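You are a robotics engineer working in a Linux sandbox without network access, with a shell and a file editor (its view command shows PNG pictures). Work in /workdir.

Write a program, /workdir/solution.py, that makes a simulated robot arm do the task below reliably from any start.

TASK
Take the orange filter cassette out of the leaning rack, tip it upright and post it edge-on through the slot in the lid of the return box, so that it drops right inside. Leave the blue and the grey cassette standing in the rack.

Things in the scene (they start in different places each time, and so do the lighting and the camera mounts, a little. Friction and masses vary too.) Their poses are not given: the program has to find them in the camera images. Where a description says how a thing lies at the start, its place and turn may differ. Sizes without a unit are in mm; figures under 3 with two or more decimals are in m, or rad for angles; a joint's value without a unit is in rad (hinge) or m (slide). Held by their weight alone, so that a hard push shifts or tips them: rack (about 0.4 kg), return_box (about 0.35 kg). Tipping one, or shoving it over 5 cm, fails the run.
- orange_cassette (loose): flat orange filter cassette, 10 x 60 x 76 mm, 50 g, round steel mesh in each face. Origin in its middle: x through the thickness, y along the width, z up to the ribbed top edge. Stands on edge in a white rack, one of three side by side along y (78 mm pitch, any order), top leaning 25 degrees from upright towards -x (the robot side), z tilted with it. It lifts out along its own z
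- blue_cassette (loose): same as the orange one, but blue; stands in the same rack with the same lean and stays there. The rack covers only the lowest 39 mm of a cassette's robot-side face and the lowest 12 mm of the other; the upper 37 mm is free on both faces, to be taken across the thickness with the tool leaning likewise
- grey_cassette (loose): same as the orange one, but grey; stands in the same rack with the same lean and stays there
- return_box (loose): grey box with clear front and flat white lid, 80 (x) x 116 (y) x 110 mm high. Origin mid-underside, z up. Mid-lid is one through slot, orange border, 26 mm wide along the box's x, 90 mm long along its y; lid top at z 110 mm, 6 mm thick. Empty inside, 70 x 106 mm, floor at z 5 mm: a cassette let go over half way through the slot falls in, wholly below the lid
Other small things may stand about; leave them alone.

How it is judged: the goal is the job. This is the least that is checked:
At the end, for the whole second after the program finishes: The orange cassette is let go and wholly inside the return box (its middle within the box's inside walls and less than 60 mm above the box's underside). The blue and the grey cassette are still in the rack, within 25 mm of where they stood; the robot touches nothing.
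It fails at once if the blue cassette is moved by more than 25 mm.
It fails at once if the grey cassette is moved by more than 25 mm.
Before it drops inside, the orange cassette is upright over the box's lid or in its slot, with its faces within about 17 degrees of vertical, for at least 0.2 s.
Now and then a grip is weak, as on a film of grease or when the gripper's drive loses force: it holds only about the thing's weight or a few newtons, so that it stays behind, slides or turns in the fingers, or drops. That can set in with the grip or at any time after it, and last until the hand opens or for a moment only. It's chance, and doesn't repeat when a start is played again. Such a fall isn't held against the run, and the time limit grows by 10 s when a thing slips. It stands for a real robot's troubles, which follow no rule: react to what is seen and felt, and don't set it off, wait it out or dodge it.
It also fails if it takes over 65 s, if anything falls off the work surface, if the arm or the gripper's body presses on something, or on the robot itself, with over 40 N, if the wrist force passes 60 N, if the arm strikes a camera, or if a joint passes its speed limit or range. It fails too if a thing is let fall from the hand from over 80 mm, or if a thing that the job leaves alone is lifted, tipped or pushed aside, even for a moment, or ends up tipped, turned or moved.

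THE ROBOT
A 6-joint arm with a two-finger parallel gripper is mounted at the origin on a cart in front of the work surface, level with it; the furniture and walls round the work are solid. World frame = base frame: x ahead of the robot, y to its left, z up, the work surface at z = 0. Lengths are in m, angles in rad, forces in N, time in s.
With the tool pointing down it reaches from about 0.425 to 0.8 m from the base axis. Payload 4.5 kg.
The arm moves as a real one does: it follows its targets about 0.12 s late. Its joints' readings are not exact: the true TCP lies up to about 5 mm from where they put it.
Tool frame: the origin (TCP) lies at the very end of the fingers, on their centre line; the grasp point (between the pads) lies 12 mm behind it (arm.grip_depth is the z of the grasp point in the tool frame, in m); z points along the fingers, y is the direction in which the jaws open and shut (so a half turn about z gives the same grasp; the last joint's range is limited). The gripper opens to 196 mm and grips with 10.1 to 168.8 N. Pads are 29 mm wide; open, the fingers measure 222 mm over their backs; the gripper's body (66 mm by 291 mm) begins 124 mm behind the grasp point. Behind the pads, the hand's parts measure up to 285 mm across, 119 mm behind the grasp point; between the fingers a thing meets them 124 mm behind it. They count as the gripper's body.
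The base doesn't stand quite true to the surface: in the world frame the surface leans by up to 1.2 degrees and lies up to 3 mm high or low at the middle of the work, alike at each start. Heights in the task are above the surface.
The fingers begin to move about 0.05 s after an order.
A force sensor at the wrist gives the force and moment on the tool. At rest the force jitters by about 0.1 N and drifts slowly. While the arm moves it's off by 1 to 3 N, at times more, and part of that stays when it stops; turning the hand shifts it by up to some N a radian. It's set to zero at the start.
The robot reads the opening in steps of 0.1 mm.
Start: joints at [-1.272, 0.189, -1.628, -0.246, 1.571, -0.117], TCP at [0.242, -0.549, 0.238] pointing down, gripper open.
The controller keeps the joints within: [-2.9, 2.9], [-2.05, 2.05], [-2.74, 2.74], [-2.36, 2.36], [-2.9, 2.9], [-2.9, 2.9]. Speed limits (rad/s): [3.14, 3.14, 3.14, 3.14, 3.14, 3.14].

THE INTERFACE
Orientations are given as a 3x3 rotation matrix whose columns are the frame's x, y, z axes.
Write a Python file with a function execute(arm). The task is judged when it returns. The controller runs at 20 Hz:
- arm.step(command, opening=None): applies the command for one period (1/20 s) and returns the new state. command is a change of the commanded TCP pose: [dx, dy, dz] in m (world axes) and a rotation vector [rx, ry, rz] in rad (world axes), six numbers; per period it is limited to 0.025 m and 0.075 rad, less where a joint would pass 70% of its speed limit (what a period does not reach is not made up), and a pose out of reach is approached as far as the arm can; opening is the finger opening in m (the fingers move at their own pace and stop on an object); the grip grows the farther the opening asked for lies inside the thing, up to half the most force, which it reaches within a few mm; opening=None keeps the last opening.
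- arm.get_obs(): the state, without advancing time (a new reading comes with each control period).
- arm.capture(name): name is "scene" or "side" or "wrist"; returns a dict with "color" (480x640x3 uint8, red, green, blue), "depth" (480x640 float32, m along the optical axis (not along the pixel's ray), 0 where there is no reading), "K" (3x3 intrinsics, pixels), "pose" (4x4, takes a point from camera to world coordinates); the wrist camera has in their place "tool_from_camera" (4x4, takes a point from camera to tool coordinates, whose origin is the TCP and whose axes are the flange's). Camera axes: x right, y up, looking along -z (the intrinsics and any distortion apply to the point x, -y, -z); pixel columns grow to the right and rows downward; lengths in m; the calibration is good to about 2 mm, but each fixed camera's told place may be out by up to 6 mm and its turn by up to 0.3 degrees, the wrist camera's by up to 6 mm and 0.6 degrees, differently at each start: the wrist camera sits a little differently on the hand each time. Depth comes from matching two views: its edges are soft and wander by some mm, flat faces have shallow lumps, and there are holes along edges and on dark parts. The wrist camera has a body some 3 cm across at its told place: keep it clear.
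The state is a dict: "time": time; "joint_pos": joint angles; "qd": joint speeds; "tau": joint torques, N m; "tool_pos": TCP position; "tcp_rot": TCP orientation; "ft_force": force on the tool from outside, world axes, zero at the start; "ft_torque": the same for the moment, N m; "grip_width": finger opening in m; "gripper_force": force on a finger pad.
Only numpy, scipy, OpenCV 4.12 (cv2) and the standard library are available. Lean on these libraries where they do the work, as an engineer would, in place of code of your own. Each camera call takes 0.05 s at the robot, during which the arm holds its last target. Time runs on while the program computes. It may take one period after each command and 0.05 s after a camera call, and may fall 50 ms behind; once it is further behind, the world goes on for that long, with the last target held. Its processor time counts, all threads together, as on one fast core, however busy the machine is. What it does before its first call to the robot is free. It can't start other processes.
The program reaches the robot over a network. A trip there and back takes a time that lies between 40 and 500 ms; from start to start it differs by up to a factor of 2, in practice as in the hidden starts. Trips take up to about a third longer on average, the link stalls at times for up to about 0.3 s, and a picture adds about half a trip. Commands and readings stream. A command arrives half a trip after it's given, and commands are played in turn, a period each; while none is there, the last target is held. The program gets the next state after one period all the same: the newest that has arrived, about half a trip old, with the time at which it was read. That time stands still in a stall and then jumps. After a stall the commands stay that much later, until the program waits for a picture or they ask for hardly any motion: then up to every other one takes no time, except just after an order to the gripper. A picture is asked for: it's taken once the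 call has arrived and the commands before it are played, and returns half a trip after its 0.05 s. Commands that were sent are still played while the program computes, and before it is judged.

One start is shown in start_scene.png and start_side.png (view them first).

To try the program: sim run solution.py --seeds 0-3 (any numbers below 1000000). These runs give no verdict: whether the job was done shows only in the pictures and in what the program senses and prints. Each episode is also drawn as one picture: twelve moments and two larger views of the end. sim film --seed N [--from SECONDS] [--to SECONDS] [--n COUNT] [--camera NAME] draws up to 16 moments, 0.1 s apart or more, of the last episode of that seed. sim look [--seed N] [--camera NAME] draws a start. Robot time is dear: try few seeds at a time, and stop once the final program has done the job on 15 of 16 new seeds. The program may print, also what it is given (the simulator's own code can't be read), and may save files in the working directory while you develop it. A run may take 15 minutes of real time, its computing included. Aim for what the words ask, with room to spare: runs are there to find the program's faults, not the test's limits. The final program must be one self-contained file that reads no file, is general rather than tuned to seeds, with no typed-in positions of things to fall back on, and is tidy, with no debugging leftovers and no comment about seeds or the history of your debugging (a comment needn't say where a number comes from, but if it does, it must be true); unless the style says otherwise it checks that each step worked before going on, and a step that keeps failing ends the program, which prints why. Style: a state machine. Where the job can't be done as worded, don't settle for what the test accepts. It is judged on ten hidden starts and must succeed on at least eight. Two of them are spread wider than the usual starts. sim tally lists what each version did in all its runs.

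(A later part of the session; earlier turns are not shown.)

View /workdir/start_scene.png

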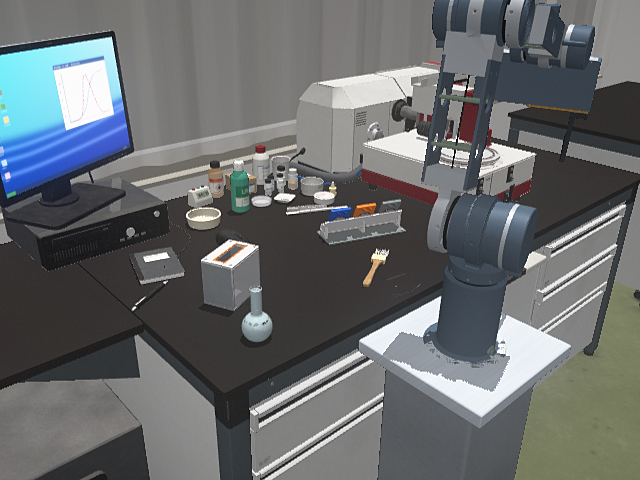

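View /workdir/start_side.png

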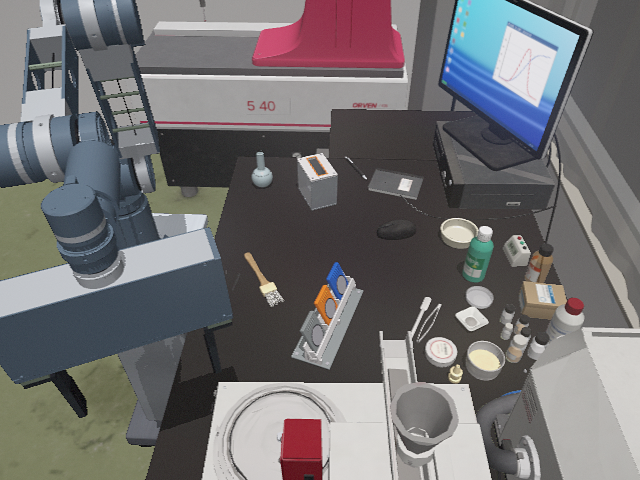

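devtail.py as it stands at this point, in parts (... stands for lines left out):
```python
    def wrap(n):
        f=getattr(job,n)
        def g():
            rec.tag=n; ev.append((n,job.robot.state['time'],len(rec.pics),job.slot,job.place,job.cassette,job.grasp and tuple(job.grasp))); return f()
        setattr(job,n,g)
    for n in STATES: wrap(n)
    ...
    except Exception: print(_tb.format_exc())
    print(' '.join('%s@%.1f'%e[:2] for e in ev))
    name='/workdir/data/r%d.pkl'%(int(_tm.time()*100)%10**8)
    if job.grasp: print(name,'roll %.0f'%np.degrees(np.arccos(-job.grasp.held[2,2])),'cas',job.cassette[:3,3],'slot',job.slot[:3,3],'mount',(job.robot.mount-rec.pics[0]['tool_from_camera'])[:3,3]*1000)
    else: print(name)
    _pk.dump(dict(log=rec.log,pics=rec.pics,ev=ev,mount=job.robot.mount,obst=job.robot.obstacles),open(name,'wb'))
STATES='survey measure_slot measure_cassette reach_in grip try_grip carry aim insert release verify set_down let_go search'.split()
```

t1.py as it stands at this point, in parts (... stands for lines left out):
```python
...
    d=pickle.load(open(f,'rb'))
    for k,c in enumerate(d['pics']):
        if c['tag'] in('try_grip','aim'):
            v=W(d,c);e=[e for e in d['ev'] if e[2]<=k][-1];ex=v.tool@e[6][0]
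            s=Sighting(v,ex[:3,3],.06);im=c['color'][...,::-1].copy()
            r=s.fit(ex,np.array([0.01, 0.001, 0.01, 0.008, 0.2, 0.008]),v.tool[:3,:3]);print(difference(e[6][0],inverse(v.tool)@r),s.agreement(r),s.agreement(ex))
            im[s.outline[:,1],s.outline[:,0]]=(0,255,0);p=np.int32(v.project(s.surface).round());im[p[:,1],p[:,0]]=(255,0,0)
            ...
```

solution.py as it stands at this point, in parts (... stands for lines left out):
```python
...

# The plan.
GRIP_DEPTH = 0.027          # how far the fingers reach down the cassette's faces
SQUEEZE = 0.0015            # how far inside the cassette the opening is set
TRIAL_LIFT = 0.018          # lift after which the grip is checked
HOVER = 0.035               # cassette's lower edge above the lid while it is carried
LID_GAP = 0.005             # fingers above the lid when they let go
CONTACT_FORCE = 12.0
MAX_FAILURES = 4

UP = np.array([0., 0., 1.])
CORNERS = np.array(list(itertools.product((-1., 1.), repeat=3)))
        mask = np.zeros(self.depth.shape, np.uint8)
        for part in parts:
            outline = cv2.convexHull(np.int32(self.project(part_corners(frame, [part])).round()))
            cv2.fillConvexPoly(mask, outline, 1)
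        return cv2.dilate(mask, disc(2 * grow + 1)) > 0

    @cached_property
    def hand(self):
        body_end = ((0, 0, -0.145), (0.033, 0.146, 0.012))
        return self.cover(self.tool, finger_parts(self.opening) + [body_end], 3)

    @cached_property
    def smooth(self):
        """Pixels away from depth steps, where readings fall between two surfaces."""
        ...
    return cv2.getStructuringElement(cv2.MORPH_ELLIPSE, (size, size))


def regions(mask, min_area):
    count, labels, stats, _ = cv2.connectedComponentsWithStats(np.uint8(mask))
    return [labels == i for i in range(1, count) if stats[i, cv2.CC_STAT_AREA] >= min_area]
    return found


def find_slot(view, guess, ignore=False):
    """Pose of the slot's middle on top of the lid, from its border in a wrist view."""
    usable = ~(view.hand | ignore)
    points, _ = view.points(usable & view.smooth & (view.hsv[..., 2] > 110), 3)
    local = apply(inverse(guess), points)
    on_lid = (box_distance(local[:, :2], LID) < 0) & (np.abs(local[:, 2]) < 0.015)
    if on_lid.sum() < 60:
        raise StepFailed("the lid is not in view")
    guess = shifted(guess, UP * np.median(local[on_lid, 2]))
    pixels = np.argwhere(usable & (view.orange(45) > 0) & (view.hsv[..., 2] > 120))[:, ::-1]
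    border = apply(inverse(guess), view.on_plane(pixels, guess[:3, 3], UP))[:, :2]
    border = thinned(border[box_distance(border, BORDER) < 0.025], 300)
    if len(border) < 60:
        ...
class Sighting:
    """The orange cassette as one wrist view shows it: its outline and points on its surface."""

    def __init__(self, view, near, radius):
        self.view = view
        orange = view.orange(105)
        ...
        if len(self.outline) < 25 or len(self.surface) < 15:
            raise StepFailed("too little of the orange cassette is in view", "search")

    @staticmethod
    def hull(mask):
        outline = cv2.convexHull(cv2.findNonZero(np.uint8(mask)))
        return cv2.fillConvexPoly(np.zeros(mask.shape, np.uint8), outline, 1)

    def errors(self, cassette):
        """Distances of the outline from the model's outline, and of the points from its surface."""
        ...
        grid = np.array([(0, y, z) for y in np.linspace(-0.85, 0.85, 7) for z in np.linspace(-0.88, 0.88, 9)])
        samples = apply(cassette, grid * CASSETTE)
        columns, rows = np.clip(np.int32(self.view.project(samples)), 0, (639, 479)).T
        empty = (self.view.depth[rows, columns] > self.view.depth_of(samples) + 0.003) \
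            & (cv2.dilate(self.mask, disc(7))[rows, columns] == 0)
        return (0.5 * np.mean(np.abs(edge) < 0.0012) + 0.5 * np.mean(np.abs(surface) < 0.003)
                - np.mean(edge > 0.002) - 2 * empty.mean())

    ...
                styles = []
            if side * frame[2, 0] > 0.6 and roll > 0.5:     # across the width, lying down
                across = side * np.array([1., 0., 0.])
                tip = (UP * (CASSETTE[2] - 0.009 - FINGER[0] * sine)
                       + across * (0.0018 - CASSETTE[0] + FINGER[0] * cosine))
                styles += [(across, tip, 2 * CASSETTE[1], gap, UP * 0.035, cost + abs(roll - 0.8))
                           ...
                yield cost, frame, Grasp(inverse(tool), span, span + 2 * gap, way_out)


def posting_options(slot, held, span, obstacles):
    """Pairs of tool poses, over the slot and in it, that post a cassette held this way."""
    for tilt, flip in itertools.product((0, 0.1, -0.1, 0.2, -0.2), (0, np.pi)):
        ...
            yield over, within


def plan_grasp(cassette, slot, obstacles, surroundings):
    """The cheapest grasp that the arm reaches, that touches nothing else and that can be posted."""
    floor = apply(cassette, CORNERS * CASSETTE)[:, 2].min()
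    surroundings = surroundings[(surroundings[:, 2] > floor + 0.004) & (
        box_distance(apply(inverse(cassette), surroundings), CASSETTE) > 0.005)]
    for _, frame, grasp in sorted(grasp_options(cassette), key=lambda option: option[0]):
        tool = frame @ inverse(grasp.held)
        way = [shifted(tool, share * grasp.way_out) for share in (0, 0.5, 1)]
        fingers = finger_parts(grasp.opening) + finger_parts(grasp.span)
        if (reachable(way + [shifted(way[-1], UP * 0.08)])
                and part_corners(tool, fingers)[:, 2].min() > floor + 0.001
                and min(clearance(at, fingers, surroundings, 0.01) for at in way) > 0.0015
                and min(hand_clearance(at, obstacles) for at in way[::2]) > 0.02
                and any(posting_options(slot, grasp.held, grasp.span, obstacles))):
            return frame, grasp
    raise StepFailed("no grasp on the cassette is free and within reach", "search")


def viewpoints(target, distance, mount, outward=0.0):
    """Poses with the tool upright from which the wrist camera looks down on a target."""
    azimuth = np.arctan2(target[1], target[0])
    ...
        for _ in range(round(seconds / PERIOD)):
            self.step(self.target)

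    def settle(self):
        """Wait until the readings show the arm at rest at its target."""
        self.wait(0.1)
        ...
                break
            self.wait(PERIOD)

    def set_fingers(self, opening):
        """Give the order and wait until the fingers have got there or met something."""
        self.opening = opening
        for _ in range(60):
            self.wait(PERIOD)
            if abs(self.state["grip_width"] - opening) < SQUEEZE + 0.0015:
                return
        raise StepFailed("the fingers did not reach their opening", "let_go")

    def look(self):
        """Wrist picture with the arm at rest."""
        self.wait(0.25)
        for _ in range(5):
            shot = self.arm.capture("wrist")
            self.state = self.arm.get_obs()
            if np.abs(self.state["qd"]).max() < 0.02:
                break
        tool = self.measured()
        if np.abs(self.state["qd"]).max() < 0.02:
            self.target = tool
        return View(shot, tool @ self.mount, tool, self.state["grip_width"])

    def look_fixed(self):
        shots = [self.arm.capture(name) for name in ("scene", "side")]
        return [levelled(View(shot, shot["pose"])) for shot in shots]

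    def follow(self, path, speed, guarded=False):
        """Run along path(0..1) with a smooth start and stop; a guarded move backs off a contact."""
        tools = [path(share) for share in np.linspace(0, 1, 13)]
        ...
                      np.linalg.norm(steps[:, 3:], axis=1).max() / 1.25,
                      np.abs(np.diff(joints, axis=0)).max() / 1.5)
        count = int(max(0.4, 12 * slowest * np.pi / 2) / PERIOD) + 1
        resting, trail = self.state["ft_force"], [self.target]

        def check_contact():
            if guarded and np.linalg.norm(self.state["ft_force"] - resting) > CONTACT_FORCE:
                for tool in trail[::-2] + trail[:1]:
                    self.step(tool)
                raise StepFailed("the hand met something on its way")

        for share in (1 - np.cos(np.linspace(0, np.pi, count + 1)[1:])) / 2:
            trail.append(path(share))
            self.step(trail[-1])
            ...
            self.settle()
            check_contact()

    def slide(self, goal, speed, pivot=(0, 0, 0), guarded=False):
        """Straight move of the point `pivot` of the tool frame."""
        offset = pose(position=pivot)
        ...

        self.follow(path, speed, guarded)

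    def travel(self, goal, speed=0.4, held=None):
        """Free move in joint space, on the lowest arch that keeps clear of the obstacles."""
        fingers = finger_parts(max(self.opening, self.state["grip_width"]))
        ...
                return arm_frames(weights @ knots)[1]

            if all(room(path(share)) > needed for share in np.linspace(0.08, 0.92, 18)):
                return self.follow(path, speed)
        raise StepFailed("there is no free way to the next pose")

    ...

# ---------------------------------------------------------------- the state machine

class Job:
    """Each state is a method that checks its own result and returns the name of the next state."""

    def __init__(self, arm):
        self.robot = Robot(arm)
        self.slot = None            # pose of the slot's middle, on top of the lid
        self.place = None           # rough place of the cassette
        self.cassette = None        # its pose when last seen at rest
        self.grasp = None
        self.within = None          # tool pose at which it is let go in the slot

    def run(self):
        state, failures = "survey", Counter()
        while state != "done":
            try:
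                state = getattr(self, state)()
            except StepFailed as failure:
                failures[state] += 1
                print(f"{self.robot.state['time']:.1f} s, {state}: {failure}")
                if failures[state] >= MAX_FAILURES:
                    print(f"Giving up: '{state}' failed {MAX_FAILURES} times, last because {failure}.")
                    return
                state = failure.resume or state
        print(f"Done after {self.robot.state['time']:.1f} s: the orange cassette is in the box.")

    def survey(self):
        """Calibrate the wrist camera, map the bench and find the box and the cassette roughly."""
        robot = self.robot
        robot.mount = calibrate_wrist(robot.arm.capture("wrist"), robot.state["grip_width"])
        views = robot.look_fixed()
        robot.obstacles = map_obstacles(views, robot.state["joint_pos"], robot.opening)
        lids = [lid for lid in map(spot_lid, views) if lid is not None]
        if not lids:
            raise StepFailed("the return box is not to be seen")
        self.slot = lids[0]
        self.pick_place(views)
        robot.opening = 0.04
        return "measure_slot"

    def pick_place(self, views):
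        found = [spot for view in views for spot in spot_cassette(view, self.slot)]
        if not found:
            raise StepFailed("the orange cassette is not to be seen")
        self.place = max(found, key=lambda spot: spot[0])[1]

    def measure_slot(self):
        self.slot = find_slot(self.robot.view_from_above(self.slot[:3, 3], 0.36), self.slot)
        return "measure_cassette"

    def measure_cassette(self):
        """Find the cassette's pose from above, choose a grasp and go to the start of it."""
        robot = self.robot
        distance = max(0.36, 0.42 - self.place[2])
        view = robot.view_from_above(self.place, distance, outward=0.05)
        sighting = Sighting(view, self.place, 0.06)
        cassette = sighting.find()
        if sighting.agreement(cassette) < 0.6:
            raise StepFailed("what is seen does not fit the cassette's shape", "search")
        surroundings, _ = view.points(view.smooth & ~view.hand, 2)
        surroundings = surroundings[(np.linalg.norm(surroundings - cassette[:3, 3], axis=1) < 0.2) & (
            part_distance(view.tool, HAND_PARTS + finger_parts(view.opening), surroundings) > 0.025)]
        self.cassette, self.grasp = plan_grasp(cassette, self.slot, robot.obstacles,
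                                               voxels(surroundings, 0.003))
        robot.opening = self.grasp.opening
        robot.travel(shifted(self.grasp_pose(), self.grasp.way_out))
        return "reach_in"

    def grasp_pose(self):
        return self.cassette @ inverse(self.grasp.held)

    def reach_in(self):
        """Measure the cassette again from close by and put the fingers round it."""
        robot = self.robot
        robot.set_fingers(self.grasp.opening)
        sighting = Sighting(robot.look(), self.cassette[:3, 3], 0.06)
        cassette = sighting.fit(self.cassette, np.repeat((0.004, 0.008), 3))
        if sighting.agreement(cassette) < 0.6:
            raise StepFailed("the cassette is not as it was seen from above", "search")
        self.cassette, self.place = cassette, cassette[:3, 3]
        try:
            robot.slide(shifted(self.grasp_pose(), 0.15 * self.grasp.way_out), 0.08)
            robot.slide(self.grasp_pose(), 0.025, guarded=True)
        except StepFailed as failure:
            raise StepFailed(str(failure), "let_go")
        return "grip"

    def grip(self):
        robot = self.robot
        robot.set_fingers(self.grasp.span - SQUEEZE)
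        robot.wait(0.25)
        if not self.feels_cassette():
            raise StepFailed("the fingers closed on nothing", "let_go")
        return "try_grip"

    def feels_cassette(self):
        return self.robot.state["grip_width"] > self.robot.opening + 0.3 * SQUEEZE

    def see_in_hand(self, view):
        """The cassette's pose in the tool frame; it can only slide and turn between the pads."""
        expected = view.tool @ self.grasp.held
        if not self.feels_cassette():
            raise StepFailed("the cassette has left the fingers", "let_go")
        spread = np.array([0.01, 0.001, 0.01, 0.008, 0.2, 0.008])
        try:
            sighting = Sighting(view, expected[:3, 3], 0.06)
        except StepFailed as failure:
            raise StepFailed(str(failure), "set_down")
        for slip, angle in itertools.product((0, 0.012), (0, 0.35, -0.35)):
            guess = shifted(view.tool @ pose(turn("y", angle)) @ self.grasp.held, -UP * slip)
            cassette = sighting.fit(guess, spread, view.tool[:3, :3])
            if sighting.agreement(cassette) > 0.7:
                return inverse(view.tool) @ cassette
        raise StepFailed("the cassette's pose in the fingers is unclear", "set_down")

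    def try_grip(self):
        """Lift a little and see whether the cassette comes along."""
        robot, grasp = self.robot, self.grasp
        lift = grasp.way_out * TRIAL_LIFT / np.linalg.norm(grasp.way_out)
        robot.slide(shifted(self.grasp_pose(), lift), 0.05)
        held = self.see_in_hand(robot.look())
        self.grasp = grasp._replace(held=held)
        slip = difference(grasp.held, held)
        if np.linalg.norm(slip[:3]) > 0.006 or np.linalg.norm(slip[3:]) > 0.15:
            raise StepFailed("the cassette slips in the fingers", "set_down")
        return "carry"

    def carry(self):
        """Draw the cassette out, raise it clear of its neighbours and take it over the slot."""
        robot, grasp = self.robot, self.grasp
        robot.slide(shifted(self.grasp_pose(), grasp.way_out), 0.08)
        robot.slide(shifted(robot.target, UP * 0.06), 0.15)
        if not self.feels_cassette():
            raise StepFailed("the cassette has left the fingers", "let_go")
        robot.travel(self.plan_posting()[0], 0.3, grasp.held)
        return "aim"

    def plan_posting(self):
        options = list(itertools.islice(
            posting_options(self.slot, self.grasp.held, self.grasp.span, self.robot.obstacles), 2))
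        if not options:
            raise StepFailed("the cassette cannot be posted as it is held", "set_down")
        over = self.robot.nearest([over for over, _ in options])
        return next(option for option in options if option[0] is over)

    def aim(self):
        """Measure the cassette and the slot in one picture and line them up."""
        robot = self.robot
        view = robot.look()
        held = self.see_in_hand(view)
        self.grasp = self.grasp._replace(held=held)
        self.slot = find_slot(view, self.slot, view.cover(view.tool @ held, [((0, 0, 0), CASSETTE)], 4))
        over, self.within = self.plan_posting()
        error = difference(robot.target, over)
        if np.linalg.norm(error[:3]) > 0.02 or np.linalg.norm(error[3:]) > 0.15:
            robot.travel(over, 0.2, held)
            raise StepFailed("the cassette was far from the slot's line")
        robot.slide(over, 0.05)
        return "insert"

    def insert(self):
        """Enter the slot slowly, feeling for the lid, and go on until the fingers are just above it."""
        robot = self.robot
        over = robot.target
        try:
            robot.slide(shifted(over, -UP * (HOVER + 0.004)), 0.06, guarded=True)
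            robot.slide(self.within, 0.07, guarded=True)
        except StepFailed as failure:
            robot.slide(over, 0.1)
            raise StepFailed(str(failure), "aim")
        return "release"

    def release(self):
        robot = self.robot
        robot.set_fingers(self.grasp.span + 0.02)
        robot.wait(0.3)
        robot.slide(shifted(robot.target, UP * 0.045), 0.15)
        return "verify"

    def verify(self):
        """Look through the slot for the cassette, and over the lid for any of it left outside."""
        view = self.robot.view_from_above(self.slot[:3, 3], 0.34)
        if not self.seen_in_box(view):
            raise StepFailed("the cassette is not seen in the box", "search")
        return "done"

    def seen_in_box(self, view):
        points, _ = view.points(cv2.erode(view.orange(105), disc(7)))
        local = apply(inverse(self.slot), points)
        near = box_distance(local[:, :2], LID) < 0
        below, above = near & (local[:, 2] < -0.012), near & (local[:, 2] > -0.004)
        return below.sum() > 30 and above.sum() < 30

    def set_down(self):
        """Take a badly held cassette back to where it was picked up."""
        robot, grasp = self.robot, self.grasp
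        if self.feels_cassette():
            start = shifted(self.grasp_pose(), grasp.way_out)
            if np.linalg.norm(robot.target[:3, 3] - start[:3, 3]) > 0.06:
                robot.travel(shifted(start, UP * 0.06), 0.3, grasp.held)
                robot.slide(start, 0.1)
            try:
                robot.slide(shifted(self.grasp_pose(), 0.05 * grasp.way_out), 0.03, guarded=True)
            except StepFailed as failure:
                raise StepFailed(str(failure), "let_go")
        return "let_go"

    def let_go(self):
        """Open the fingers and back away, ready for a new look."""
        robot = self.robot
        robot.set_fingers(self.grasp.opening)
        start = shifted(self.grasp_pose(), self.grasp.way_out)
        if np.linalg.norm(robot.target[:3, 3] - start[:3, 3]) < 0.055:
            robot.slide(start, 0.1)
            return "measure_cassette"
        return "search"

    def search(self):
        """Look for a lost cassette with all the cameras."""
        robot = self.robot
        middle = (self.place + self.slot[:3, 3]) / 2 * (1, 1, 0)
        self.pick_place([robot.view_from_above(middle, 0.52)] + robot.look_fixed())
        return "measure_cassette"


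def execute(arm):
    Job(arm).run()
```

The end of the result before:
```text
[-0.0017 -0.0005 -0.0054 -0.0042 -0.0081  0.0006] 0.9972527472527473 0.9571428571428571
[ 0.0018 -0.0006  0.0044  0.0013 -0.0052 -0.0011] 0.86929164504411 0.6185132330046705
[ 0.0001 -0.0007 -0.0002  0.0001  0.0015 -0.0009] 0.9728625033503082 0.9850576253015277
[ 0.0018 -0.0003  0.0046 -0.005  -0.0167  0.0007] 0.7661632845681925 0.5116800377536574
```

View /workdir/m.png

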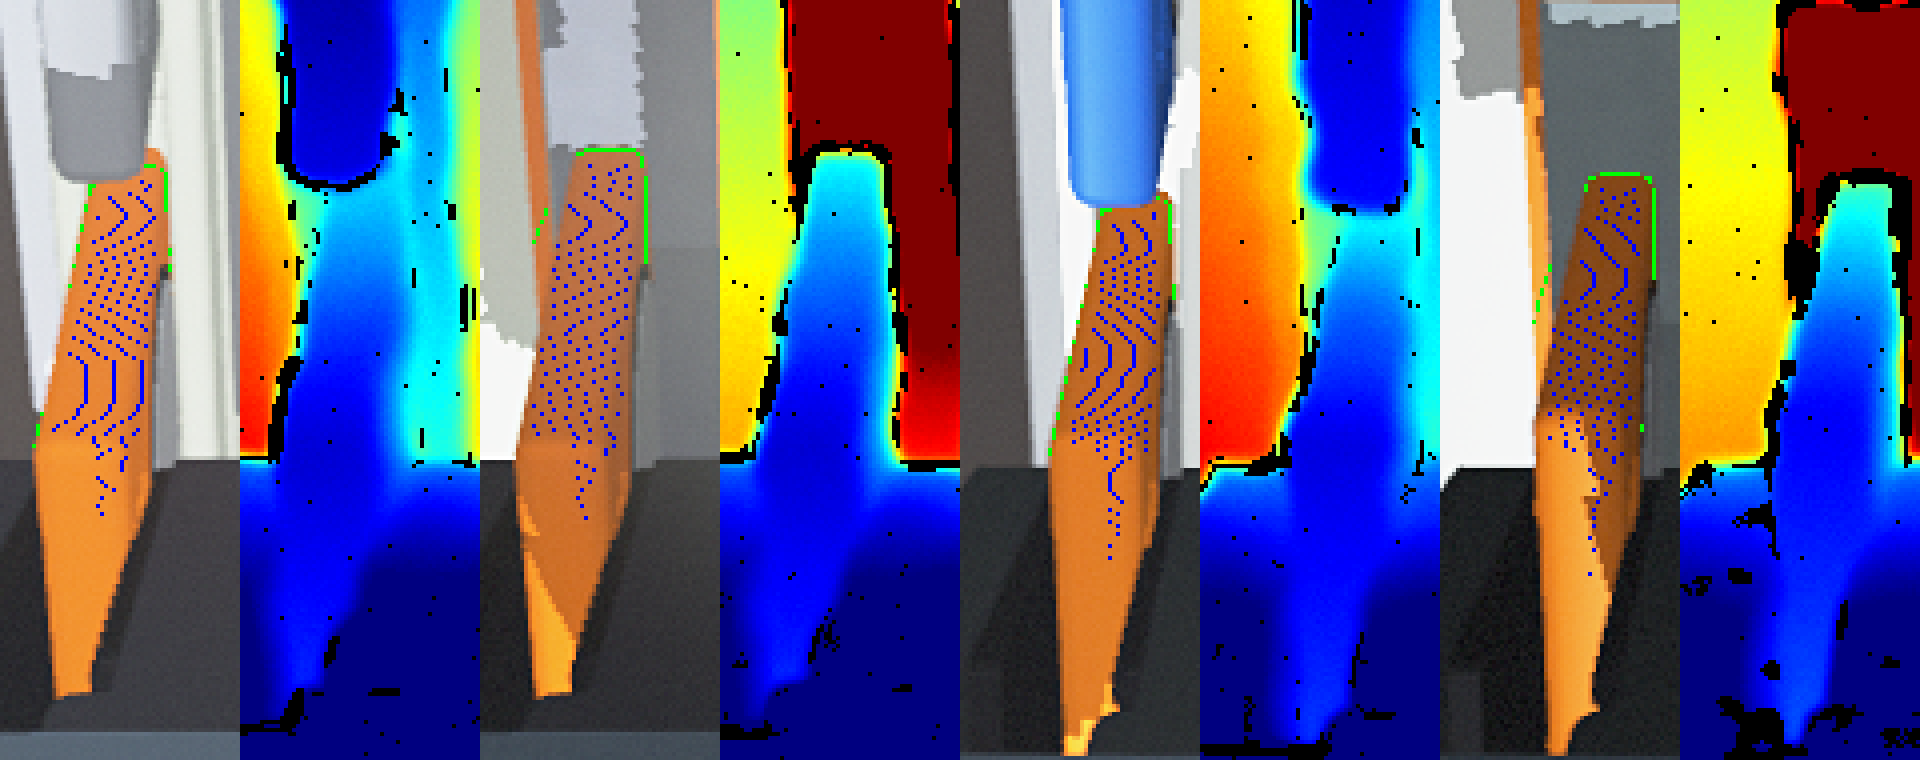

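```bash
cd /workdir; cat > ed1.py <<'E'
s=open('solution.py').read()
def rep(a,b):
    global s
    assert s.count(a)==1,(s.count(a),a); s=s.replace(a,b)
def between(a,b,new):
    global s
    i=s.index(a);j=s.index(b,i);s=s[:i]+new+s[j:]
rep("SQUEEZE = 0.0015 ","SQUEEZE = 0.001  ")
rep("TRIAL_LIFT = 0.018","TRIAL_LIFT = 0.012")
rep("LID_GAP = 0.005","LID_GAP = 0.004")
rep("""        return cv2.dilate(mask, disc(2 * grow + 1)) > 0
""","""        return grown(mask, grow)
""")
rep("""def regions(""","""def grown(mask, pixels):
    return cv2.dilate(np.uint8(mask), disc(2 * pixels + 1)) > 0


def regions(""")
rep("""    @cached_property
    def hand(self):""","""    def higher_than(self, height):
        mask = np.zeros(self.depth.shape, bool)
        points, pixels = self.points(self.hsv[..., 1] > 45)
        mask[tuple(pixels[points[:, 2] > height].T[::-1])] = True
        return mask

    @cached_property
    def hand(self):""")
rep("""    def higher_than(self, height):
        mask = np.zeros(self.depth.shape, bool)
        points, pixels = self.points(self.hsv[..., 1] > 45)
""","""    def higher_than(self, height, among):
        \"\"\"The pixels of a mask that are measured to lie above a height.\"\"\"
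        mask = np.zeros(self.depth.shape, bool)
        points, pixels = self.points(among)
""")
rep("def find_slot(view, guess, ignore=False):","def find_slot(view, guess):")
rep("""    usable = ~(view.hand | ignore)
    points, _ = view.points(usable & view.smooth""","""    points, _ = view.points(~view.hand & view.smooth""")
rep("""    pixels = np.argwhere(usable & (view.orange(45) > 0) & (view.hsv[..., 2] > 120))[:, ::-1]
""","""    orange = (view.orange(45) > 0) & (view.hsv[..., 2] > 100)
    hidden = view.hand | grown(view.higher_than(guess[2, 3] + 0.012, orange), 5)
    pixels = np.argwhere(orange & ~hidden)[:, ::-1]
""")
between("    def __init__(self, view, near, radius):","    @staticmethod",'''    def __init__(self, view, near, slot):
        self.view = view
        orange = view.orange(105) > 0
        border = self.border_pixels(slot, orange)
        orange &= ~border
        pieces = []
        for region in regions(cv2.morphologyEx(np.uint8(orange), cv2.MORPH_OPEN, disc(5)), 60):
            points, _ = view.points(region)
            if len(points) > 20 and np.linalg.norm(np.median(points, axis=0) - near) < 0.06:
                pieces.append((np.median(view.hsv[region, 1]), region))
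        if not pieces:
            raise StepFailed("the orange cassette is not where it should be", "search")
        deepest = max(saturation for saturation, _ in pieces)
        solid = np.any([region for saturation, region in pieces if saturation > 0.8 * deepest], axis=0)
        orange &= grown(self.hull(solid), 2)
        self.mask = self.hull(orange)
        hidden = view.hand & ~orange
        inner = ~grown(~self.mask | hidden, 4) & ~self.behind_others(orange)
        rim = orange & grown(~self.mask, 1) & ~grown(hidden | border, 2) & ~self.behind_others(orange)
        self.outline = thinned(np.argwhere(rim)[:, ::-1], 160)
        self.surface = thinned(view.points(inner)[0], 160)
        if len(self.outline) < 15 or len(self.surface) < 15:
            raise StepFailed("too little of the orange cassette is in view", "search")

    def border_pixels(self, slot, orange):
        """The orange pixels that may belong to the slot's border."""
        pixels = np.argwhere(orange & ~self.view.higher_than(slot[2, 3] + 0.005, orange))
        local = apply(inverse(slot), self.view.on_plane(pixels[:, ::-1], slot[:3, 3], UP))
        mask = np.zeros_like(orange)
        mask[tuple(pixels[np.abs(box_distance(local[:, :2], BORDER)) < 0.004].T)] = True
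        return mask

    def behind_others(self, orange):
        """Pixels next to something that stands well in front of the cassette."""
        def nearest(mask, size):
            depth = np.where(mask & (self.view.depth > 0), self.view.depth, np.float32(9))
            return cv2.erode(depth, np.ones((size, size), np.uint8))

        return nearest(~self.mask & ~self.view.hand, 13) < nearest(~grown(~orange, 3), 17) - 0.012

''')
rep("""        inner = ~grown(~self.mask | hidden, 4) & ~self.behind_others(orange)
        rim = orange & grown(~self.mask, 1) & ~grown(hidden | border, 2) & ~self.behind_others(orange)
""","""        clear = ~self.behind_others(orange)
        inner = clear & ~grown(~self.mask | hidden, 4)
        rim = clear & orange & grown(~self.mask, 1) & ~grown(hidden | border, 2)
""")
rep("""        return nearest(~self.mask & ~self.view.hand, 13) < nearest(~grown(~orange, 3), 17) - 0.012
""","""        own = nearest(~grown(~orange, 3), 17)
        return (own < 9) & (nearest(~self.mask & ~self.view.hand, 13) < own - 0.012)
""")
rep("outline, 1)\n\n    def errors","outline, 1) > 0\n\n    def errors")
rep("""self.view.depth_of(samples) + 0.003) \\
            & (cv2.dilate(self.mask, disc(7))[rows, columns] == 0)
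""","""self.view.depth_of(samples) + 0.003)
        empty &= ~grown(self.mask, 3)[rows, columns]
""")
rep("empty = (self.view.depth[rows, columns] > self.view.depth_of(samples) + 0.003)","empty = self.view.depth[rows, columns] > self.view.depth_of(samples) + 0.003")
rep("CASSETTE[2] - 0.009 -","CASSETTE[2] - 0.008 -")
between("def posting_options","def plan_grasp",'''def posting_options(slot, held, span, obstacles, spare):
    """Pairs of tool poses, over the slot and in it, that post a cassette held this way.

    `spare` is extra room, in m, kept for the cassette sitting a little differently in the fingers.
    """
    for tilt, flip in itertools.product((0, 0.1, -0.1, 0.2, -0.2), (0, np.pi)):
        cassette = slot @ pose(turn("z", flip) @ turn("x", tilt))
        tool = cassette @ inverse(held)
        edge = apply(cassette, CORNERS * CASSETTE)[:, 2].min()
        fingers = part_corners(tool, finger_parts(span))[:, 2].min()
        over = shifted(tool, UP * (slot[2, 3] + HOVER - edge))
        within = shifted(tool, UP * (slot[2, 3] + LID_GAP - fingers))
        if (fingers - edge - LID_GAP > CASSETTE[2] + spare
                and reachable([shifted(over, UP * 3 * spare), within], 0.03 + 25 * spare)
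                and hand_clearance(within, obstacles) > 0.015 + 2 * spare):
            yield over, within


''')
rep("grasp.span, obstacles))):","grasp.span, obstacles, 0.003))):")
between("    def look(self):","    def look_fixed",'''    def look(self):
        """Wrist picture with the arm at rest; the target is brought in step with the readings."""
        self.wait(0.2)
        for _ in range(5):
            shot = self.arm.capture("wrist")
            self.state = self.arm.get_obs()
            if self.arrived():
                break
        self.target = self.measured()
        return View(shot, self.target @ self.mount, self.target, self.state["grip_width"])

''')
between("    def settle(self):","    def set_fingers",'''    def arrived(self):
        return (np.abs(self.state["qd"]).max() < 0.02
                and np.linalg.norm(self.state["tool_pos"] - self.target[:3, 3]) < 0.002)

    def settle(self):
        """Wait until the readings, which come late, show the arm at rest at its target."""
        for _ in range(20):
            self.wait(PERIOD)
            if self.arrived():
                break

''')
rep("< SQUEEZE + 0.0015:","< 0.003:")
rep('''"the fingers did not reach their opening", "let_go")''','''"the fingers did not reach their opening", "back_off")''')
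between("    def follow(","        resting, trail",'''    def follow(self, path, speed, ramp, guarded=False):
        """Run along path(0..1), taking `ramp` s to start and stop; a guarded move backs off a contact."""
        shares = np.linspace(0, 1, 31)
        tools = [path(share) for share in shares]
        joints = [joints_for(tool, 0.0) for tool in tools]
        if any(q is None for q in joints):
            raise StepFailed("a move leaves the arm's reach")
        steps = np.array([difference(a, b) for a, b in zip(tools, tools[1:])])
        times = np.cumsum(np.r_[0, 1e-6 + np.max([np.linalg.norm(steps[:, :3], axis=1) / speed,
                                                  np.linalg.norm(steps[:, 3:], axis=1) / TURN_SPEED,
                                                  np.abs(np.diff(joints, axis=0)).max(axis=1) / JOINT_SPEED],
                                                 axis=0)])
        pace = np.convolve(np.ones(int(times[-1] / PERIOD) + 1), np.hanning(round(ramp / PERIOD) + 2)[1:-1])
''')
rep("for share in (1 - np.cos(np.linspace(0, np.pi, count + 1)[1:])) / 2:","for share in np.interp(np.cumsum(pace) / pace.sum() * times[-1], times, shares):")
rep("CONTACT_FORCE = 12.0\n","CONTACT_FORCE = 12.0\nTURN_SPEED, JOINT_SPEED = 1.3, 1.6\n")
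rep('''raise StepFailed("the hand met something on its way")''','''raise StepFailed("the hand met something on its way", "back_off")''')
between("    def slide(","    def travel",'''    def slide(self, goal, speed, guarded=False):
        """Straight move of the TCP."""
        start = self.target
        step = difference(start, goal)

        def path(share):
            return pose(cv2.Rodrigues(share * step[3:])[0] @ start[:3, :3], start[:3, 3] + share * step[:3])

        self.follow(path, speed, 0.35, guarded)

''')
rep("speed=0.4, held","speed=0.43, held")
rep("return self.follow(path, speed)","return self.follow(path, speed, 0.6 if held is None else 0.9)")
between("class Job:","def execute",'''class Job:
    """Each state is a method that checks its own result and returns the name of the next state."""

    def __init__(self, arm):
        self.robot = Robot(arm)
        self.slot = None            # pose of the slot's middle, on top of the lid
        self.place = None           # rough place of the cassette
        self.misleading = []        # places that looked orange but where it was not found
        self.grasp = None
        self.pick = None            # tool pose at which the cassette is gripped
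        self.within = None          # tool pose at which it is let go in the slot

    def run(self):
        state, failures = "survey", Counter()
        while state != "done":
            try:
                state = getattr(self, state)()
            except StepFailed as failure:
                failures[state] += 1
                print(f"{self.robot.state['time']:.1f} s, {state}: {failure}")
                if failures[state] >= MAX_FAILURES:
                    print(f"Giving up: '{state}' failed {MAX_FAILURES} times, last because {failure}.")
                    return
                state = failure.resume or state
        print(f"Done after {self.robot.state['time']:.1f} s: the orange cassette is in the box.")

    # States of a run without trouble, in their order.

    def survey(self):
        """Calibrate the wrist camera, map the bench and find the box and the cassette roughly."""
        robot = self.robot
        robot.mount = calibrate_wrist(robot.arm.capture("wrist"), robot.state["grip_width"])
        views = robot.look_fixed()
        robot.obstacles = map_obstacles(views, robot.state["joint_pos"], robot.opening)
        self.slot = next((lid for lid in map(spot_lid, views) if lid is not None), None)
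        if self.slot is None:
            raise StepFailed("the return box is not to be seen")
        self.choose_place(views, "survey")
        robot.opening = 0.04
        return "measure_slot"

    def measure_slot(self):
        self.slot = find_slot(self.robot.view_from_above(self.slot[:3, 3], 0.36), self.slot)
        return "measure_cassette"

    def measure_cassette(self):
        """Find the cassette's pose from above, choose a grasp and go to the start of it."""
        robot = self.robot
        view = robot.view_from_above(self.place, max(0.36, 0.42 - self.place[2]), outward=0.05)
        sighting = Sighting(view, self.place, self.slot)
        cassette = sighting.find()
        if sighting.agreement(cassette) < 0.6:
            self.misleading.append(self.place)
            raise StepFailed("what is seen does not fit the cassette's shape", "search")
        self.place = cassette[:3, 3]
        self.pick, self.grasp = plan_grasp(cassette, self.slot, robot.obstacles, surroundings(view, cassette))
        robot.opening = self.grasp.opening
        robot.travel(shifted(self.pick, self.grasp.way_out))
        return "reach_in"

    def reach_in(self):
        """Measure the cassette again from close by and put the fingers round it."""
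        robot, grasp = self.robot, self.grasp
        robot.set_fingers(grasp.opening)
        sighting = Sighting(robot.look(), self.place, self.slot)
        cassette = sighting.fit(self.pick @ grasp.held, np.repeat((0.004, 0.008), 3))
        if sighting.agreement(cassette) < 0.6:
            raise StepFailed("the cassette is not as it was seen from above", "measure_cassette")
        self.pick = cassette @ inverse(grasp.held)
        robot.slide(shifted(self.pick, 0.15 * grasp.way_out), 0.08)
        robot.slide(self.pick, 0.025, guarded=True)
        return "grip"

    def grip(self):
        self.robot.set_fingers(self.grasp.span - SQUEEZE)
        self.robot.wait(0.2)
        if not self.feels_cassette():
            raise StepFailed("the fingers closed on nothing", "back_off")
        return "try_grip"

    def try_grip(self):
        """Lift a little and see whether the cassette comes along."""
        robot, grasp = self.robot, self.grasp
        robot.slide(shifted(self.pick, grasp.way_out * TRIAL_LIFT / np.linalg.norm(grasp.way_out)), 0.04)
        slip = difference(grasp.held, self.see_in_hand(robot.look()))
        if np.linalg.norm(slip[:3]) > 0.006 or np.linalg.norm(slip[3:]) > 0.15:
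            raise StepFailed("the cassette slips in the fingers", "back_off")
        return "lift"

    def lift(self):
        """Draw the cassette out and raise it clear of its neighbours."""
        robot = self.robot
        robot.slide(shifted(self.pick, self.grasp.way_out), 0.08)
        robot.slide(shifted(robot.target, UP * 0.06), 0.13)
        return "carry"

    def carry(self):
        """Tip the cassette upright and take it over the slot."""
        self.check_grip()
        self.robot.travel(self.plan_posting()[0], 0.3, self.grasp.held)
        return "aim"

    def aim(self):
        """Measure the slot and the cassette in one picture and line them up."""
        robot = self.robot
        view = robot.look()
        self.check_grip()
        self.slot = find_slot(view, self.slot)
        self.grasp = self.grasp._replace(held=self.see_in_hand(view))
        over, self.within = self.plan_posting()
        error = difference(robot.target, over)
        if np.linalg.norm(error[:2]) > 0.02 or np.linalg.norm(error[3:]) > 0.15:
            raise StepFailed("the cassette has shifted in the fingers", "carry")
        robot.slide(over, 0.06)
        return "insert"

    def insert(self):
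        """Enter the slot slowly, feeling for the lid, and go on until the fingers are just above it."""
        robot = self.robot
        over = robot.target
        try:
            robot.slide(shifted(over, -UP * (HOVER + 0.003)), 0.06, guarded=True)
            robot.slide(self.within, 0.07, guarded=True)
        except StepFailed as failure:
            robot.slide(over, 0.1)
            raise StepFailed(str(failure), "aim")
        return "release"

    def release(self):
        robot = self.robot
        robot.set_fingers(self.grasp.span + 0.02)
        robot.wait(0.2)
        robot.slide(shifted(robot.target, UP * 0.035), 0.15)
        return "verify"

    def verify(self):
        """Look through the slot for the cassette, and over the lid for any of it left outside."""
        view = self.robot.view_from_above(self.slot[:3, 3], 0.34)
        points, _ = view.points(~grown(view.orange(105) == 0, 3))
        local = apply(inverse(self.slot), points)
        sticking_out = (box_distance(local[:, :2], LID) < 0) & (local[:, 2] > -0.004)
        if inside_box(self.slot, points).sum() < 30 or sticking_out.sum() > 30:
            raise StepFailed("the cassette is not seen inside the box", "search")
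        return "done"

    # States that make up for trouble.

    def back_off(self):
        """Give up a grip. Near where it was taken the fingers just open; elsewhere that would be a fall."""
        robot = self.robot
        if np.linalg.norm(robot.target[:3, 3] - self.pick[:3, 3]) < np.linalg.norm(self.grasp.way_out) + 0.01:
            robot.set_fingers(self.grasp.opening)
            robot.slide(shifted(self.pick, self.grasp.way_out), 0.1)
            return "measure_cassette"
        if self.feels_cassette():
            return "set_down"
        robot.opening = self.grasp.opening
        return "search"

    def set_down(self):
        """Put a badly held cassette on a free part of the bench, to be picked up afresh."""
        robot = self.robot
        low = free_spot(robot.target, robot.obstacles)
        robot.travel(shifted(low, UP * 0.05), 0.3, self.grasp.held)
        robot.slide(low, 0.08)
        robot.set_fingers(self.grasp.span + 0.03)
        robot.slide(shifted(low, UP * 0.05), 0.15)
        self.place = low[:3, 3] * (1, 1, 0)
        return "search"

    def search(self):
        """Look for a lost cassette with all the cameras."""
        robot = self.robot
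        middle = (self.place + self.slot[:3, 3]) / 2 * (1, 1, 0)
        self.choose_place([robot.view_from_above(middle, 0.52)] + robot.look_fixed(), "verify")
        return "measure_cassette"

    # Helpers of the states.

    def choose_place(self, views, otherwise):
        def likelihood(spot):
            return spot[0] * 0.7 ** sum(np.linalg.norm(spot[1] - place) < 0.05 for place in self.misleading)

        found = [spot for view in views for spot in spot_cassette(view, self.slot)]
        if not found:
            raise StepFailed("the orange cassette is not to be seen outside the box", otherwise)
        self.place = max(found, key=likelihood)[1]

    def feels_cassette(self):
        """Whether something keeps the fingers from closing as far as they are told to."""
        return self.robot.state["grip_width"] > self.robot.opening + 0.35 * SQUEEZE

    def check_grip(self):
        if not self.feels_cassette():
            raise StepFailed("the cassette has left the fingers", "back_off")

    def see_in_hand(self, view):
        """The cassette's pose in the tool frame; it can only slide and turn between the pads."""
        self.check_grip()
        try:
            sighting = Sighting(view, apply(view.tool, self.grasp.held[:3, 3]), self.slot)
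        except StepFailed as failure:
            raise StepFailed(str(failure), "back_off")
        spread = np.array([0.01, 0.001, 0.01, 0.008, 0.2, 0.008])
        fits = []
        for slip, angle in itertools.product((0, 0.014), (0, 0.4, -0.4)):
            guess = shifted(view.tool @ pose(turn("y", angle)) @ self.grasp.held, -UP * slip)
            cassette = sighting.fit(guess, spread, view.tool[:3, :3])
            fits.append((sighting.agreement(cassette), cassette))
            if fits[-1][0] > 0.9:
                break
        agreement, cassette = max(fits, key=lambda fit: fit[0])
        if agreement < 0.6:
            raise StepFailed("the cassette's pose in the fingers is unclear", "back_off")
        return inverse(view.tool) @ cassette

    def plan_posting(self):
        options = posting_options(self.slot, self.grasp.held, self.grasp.span, self.robot.obstacles, 0.0)
        options = list(itertools.islice(options, 2))
        if not options:
            raise StepFailed("the cassette cannot be posted as it is held", "set_down")
        over = self.robot.nearest([over for over, _ in options])
        return next(option for option in options if option[0] is over)


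''')
between("def plan_grasp","    for _, frame, grasp",'''def surroundings(view, cassette):
    """Points of a wrist view on whatever stands round the cassette, higher than its underside."""
    points = voxels(view.points(view.smooth & ~view.hand, 2)[0], 0.003)
    floor = apply(cassette, CORNERS * CASSETTE)[:, 2].min()
    gaps = box_distance(apply(inverse(cassette), points), CASSETTE)
    points = points[(points[:, 2] > floor + 0.004) & (gaps > 0.005) & (gaps < 0.15)]
    return points[part_distance(view.tool, HAND_PARTS + finger_parts(view.opening), points) > 0.025]


def plan_grasp(cassette, slot, obstacles, nearby):
    """Tool pose and grasp that the arm reaches, that touch nothing else and that allow the posting."""
    floor = apply(cassette, CORNERS * CASSETTE)[:, 2].min()
''')
rep("fingers, surroundings, 0.01)","fingers, nearby, 0.01)")
rep("            return frame, grasp\n","            return tool, grasp\n")
rep("def viewpoints(",'''def free_spot(tool, obstacles):
    """The tool's pose moved to just over a cassette's length above the most open part of the bench."""
    low = obstacles[obstacles[:, 2] < 0.2, :2]
    spots = [np.array([radius * np.cos(azimuth), radius * np.sin(azimuth), 0.085])
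             for radius in np.arange(0.46, 0.65, 0.03) for azimuth in np.arange(-0.4, 0.6, 0.06)]
    for spot in sorted(spots, key=lambda spot: -np.linalg.norm(low - spot[:2], axis=1).min()):
        goal = pose(tool[:3, :3], spot)
        if reachable([goal, shifted(goal, UP * 0.05)]) and hand_clearance(goal, obstacles) > 0.02:
            return goal
    raise StepFailed("there is no free place to put the cassette down")


def viewpoints(''')
open('solution.py','w').write(s)
E
python3 ed1.py
sed -i 's/job.cassette,job.grasp and/(job.pick@job.grasp.held if job.grasp else None),job.grasp and/; s/job.cassette\[:3,3\]/job.place/; s/try_grip carry/try_grip lift carry/; s/let_go/back_off/' devtail.py
sed -i 's/s=Sighting(v,ex\[:3,3\],.06)/s=Sighting(v,ex[:3,3],find_slot(v,e[3]) if c["tag"]=="aim" else e[3])/; s/ex=v.tool@e\[6\]\[0\]/e=e[:6]+(next(x for x in d["ev"] if x[0]=="grip")[6],);ex=v.tool@e[6][0]/' t1.py
python3 t1.py data/r21756191.pkl data/r21756260.pkl
```

View /workdir/m.png

```text
[-0.0001 -0.0006 -0.0003  0.     -0.0156 -0.0007] 1.0 1.0
[-0.     -0.0008 -0.0003  0.0022 -0.0153 -0.001 ] 1.0 1.0
[ 0.0002 -0.0006 -0.0003  0.0004  0.0044 -0.0009] 1.0 1.0
[ 0.0017 -0.0006  0.0044  0.0011 -0.0078 -0.0004] 0.9767441860465116 0.7061690572343684
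```

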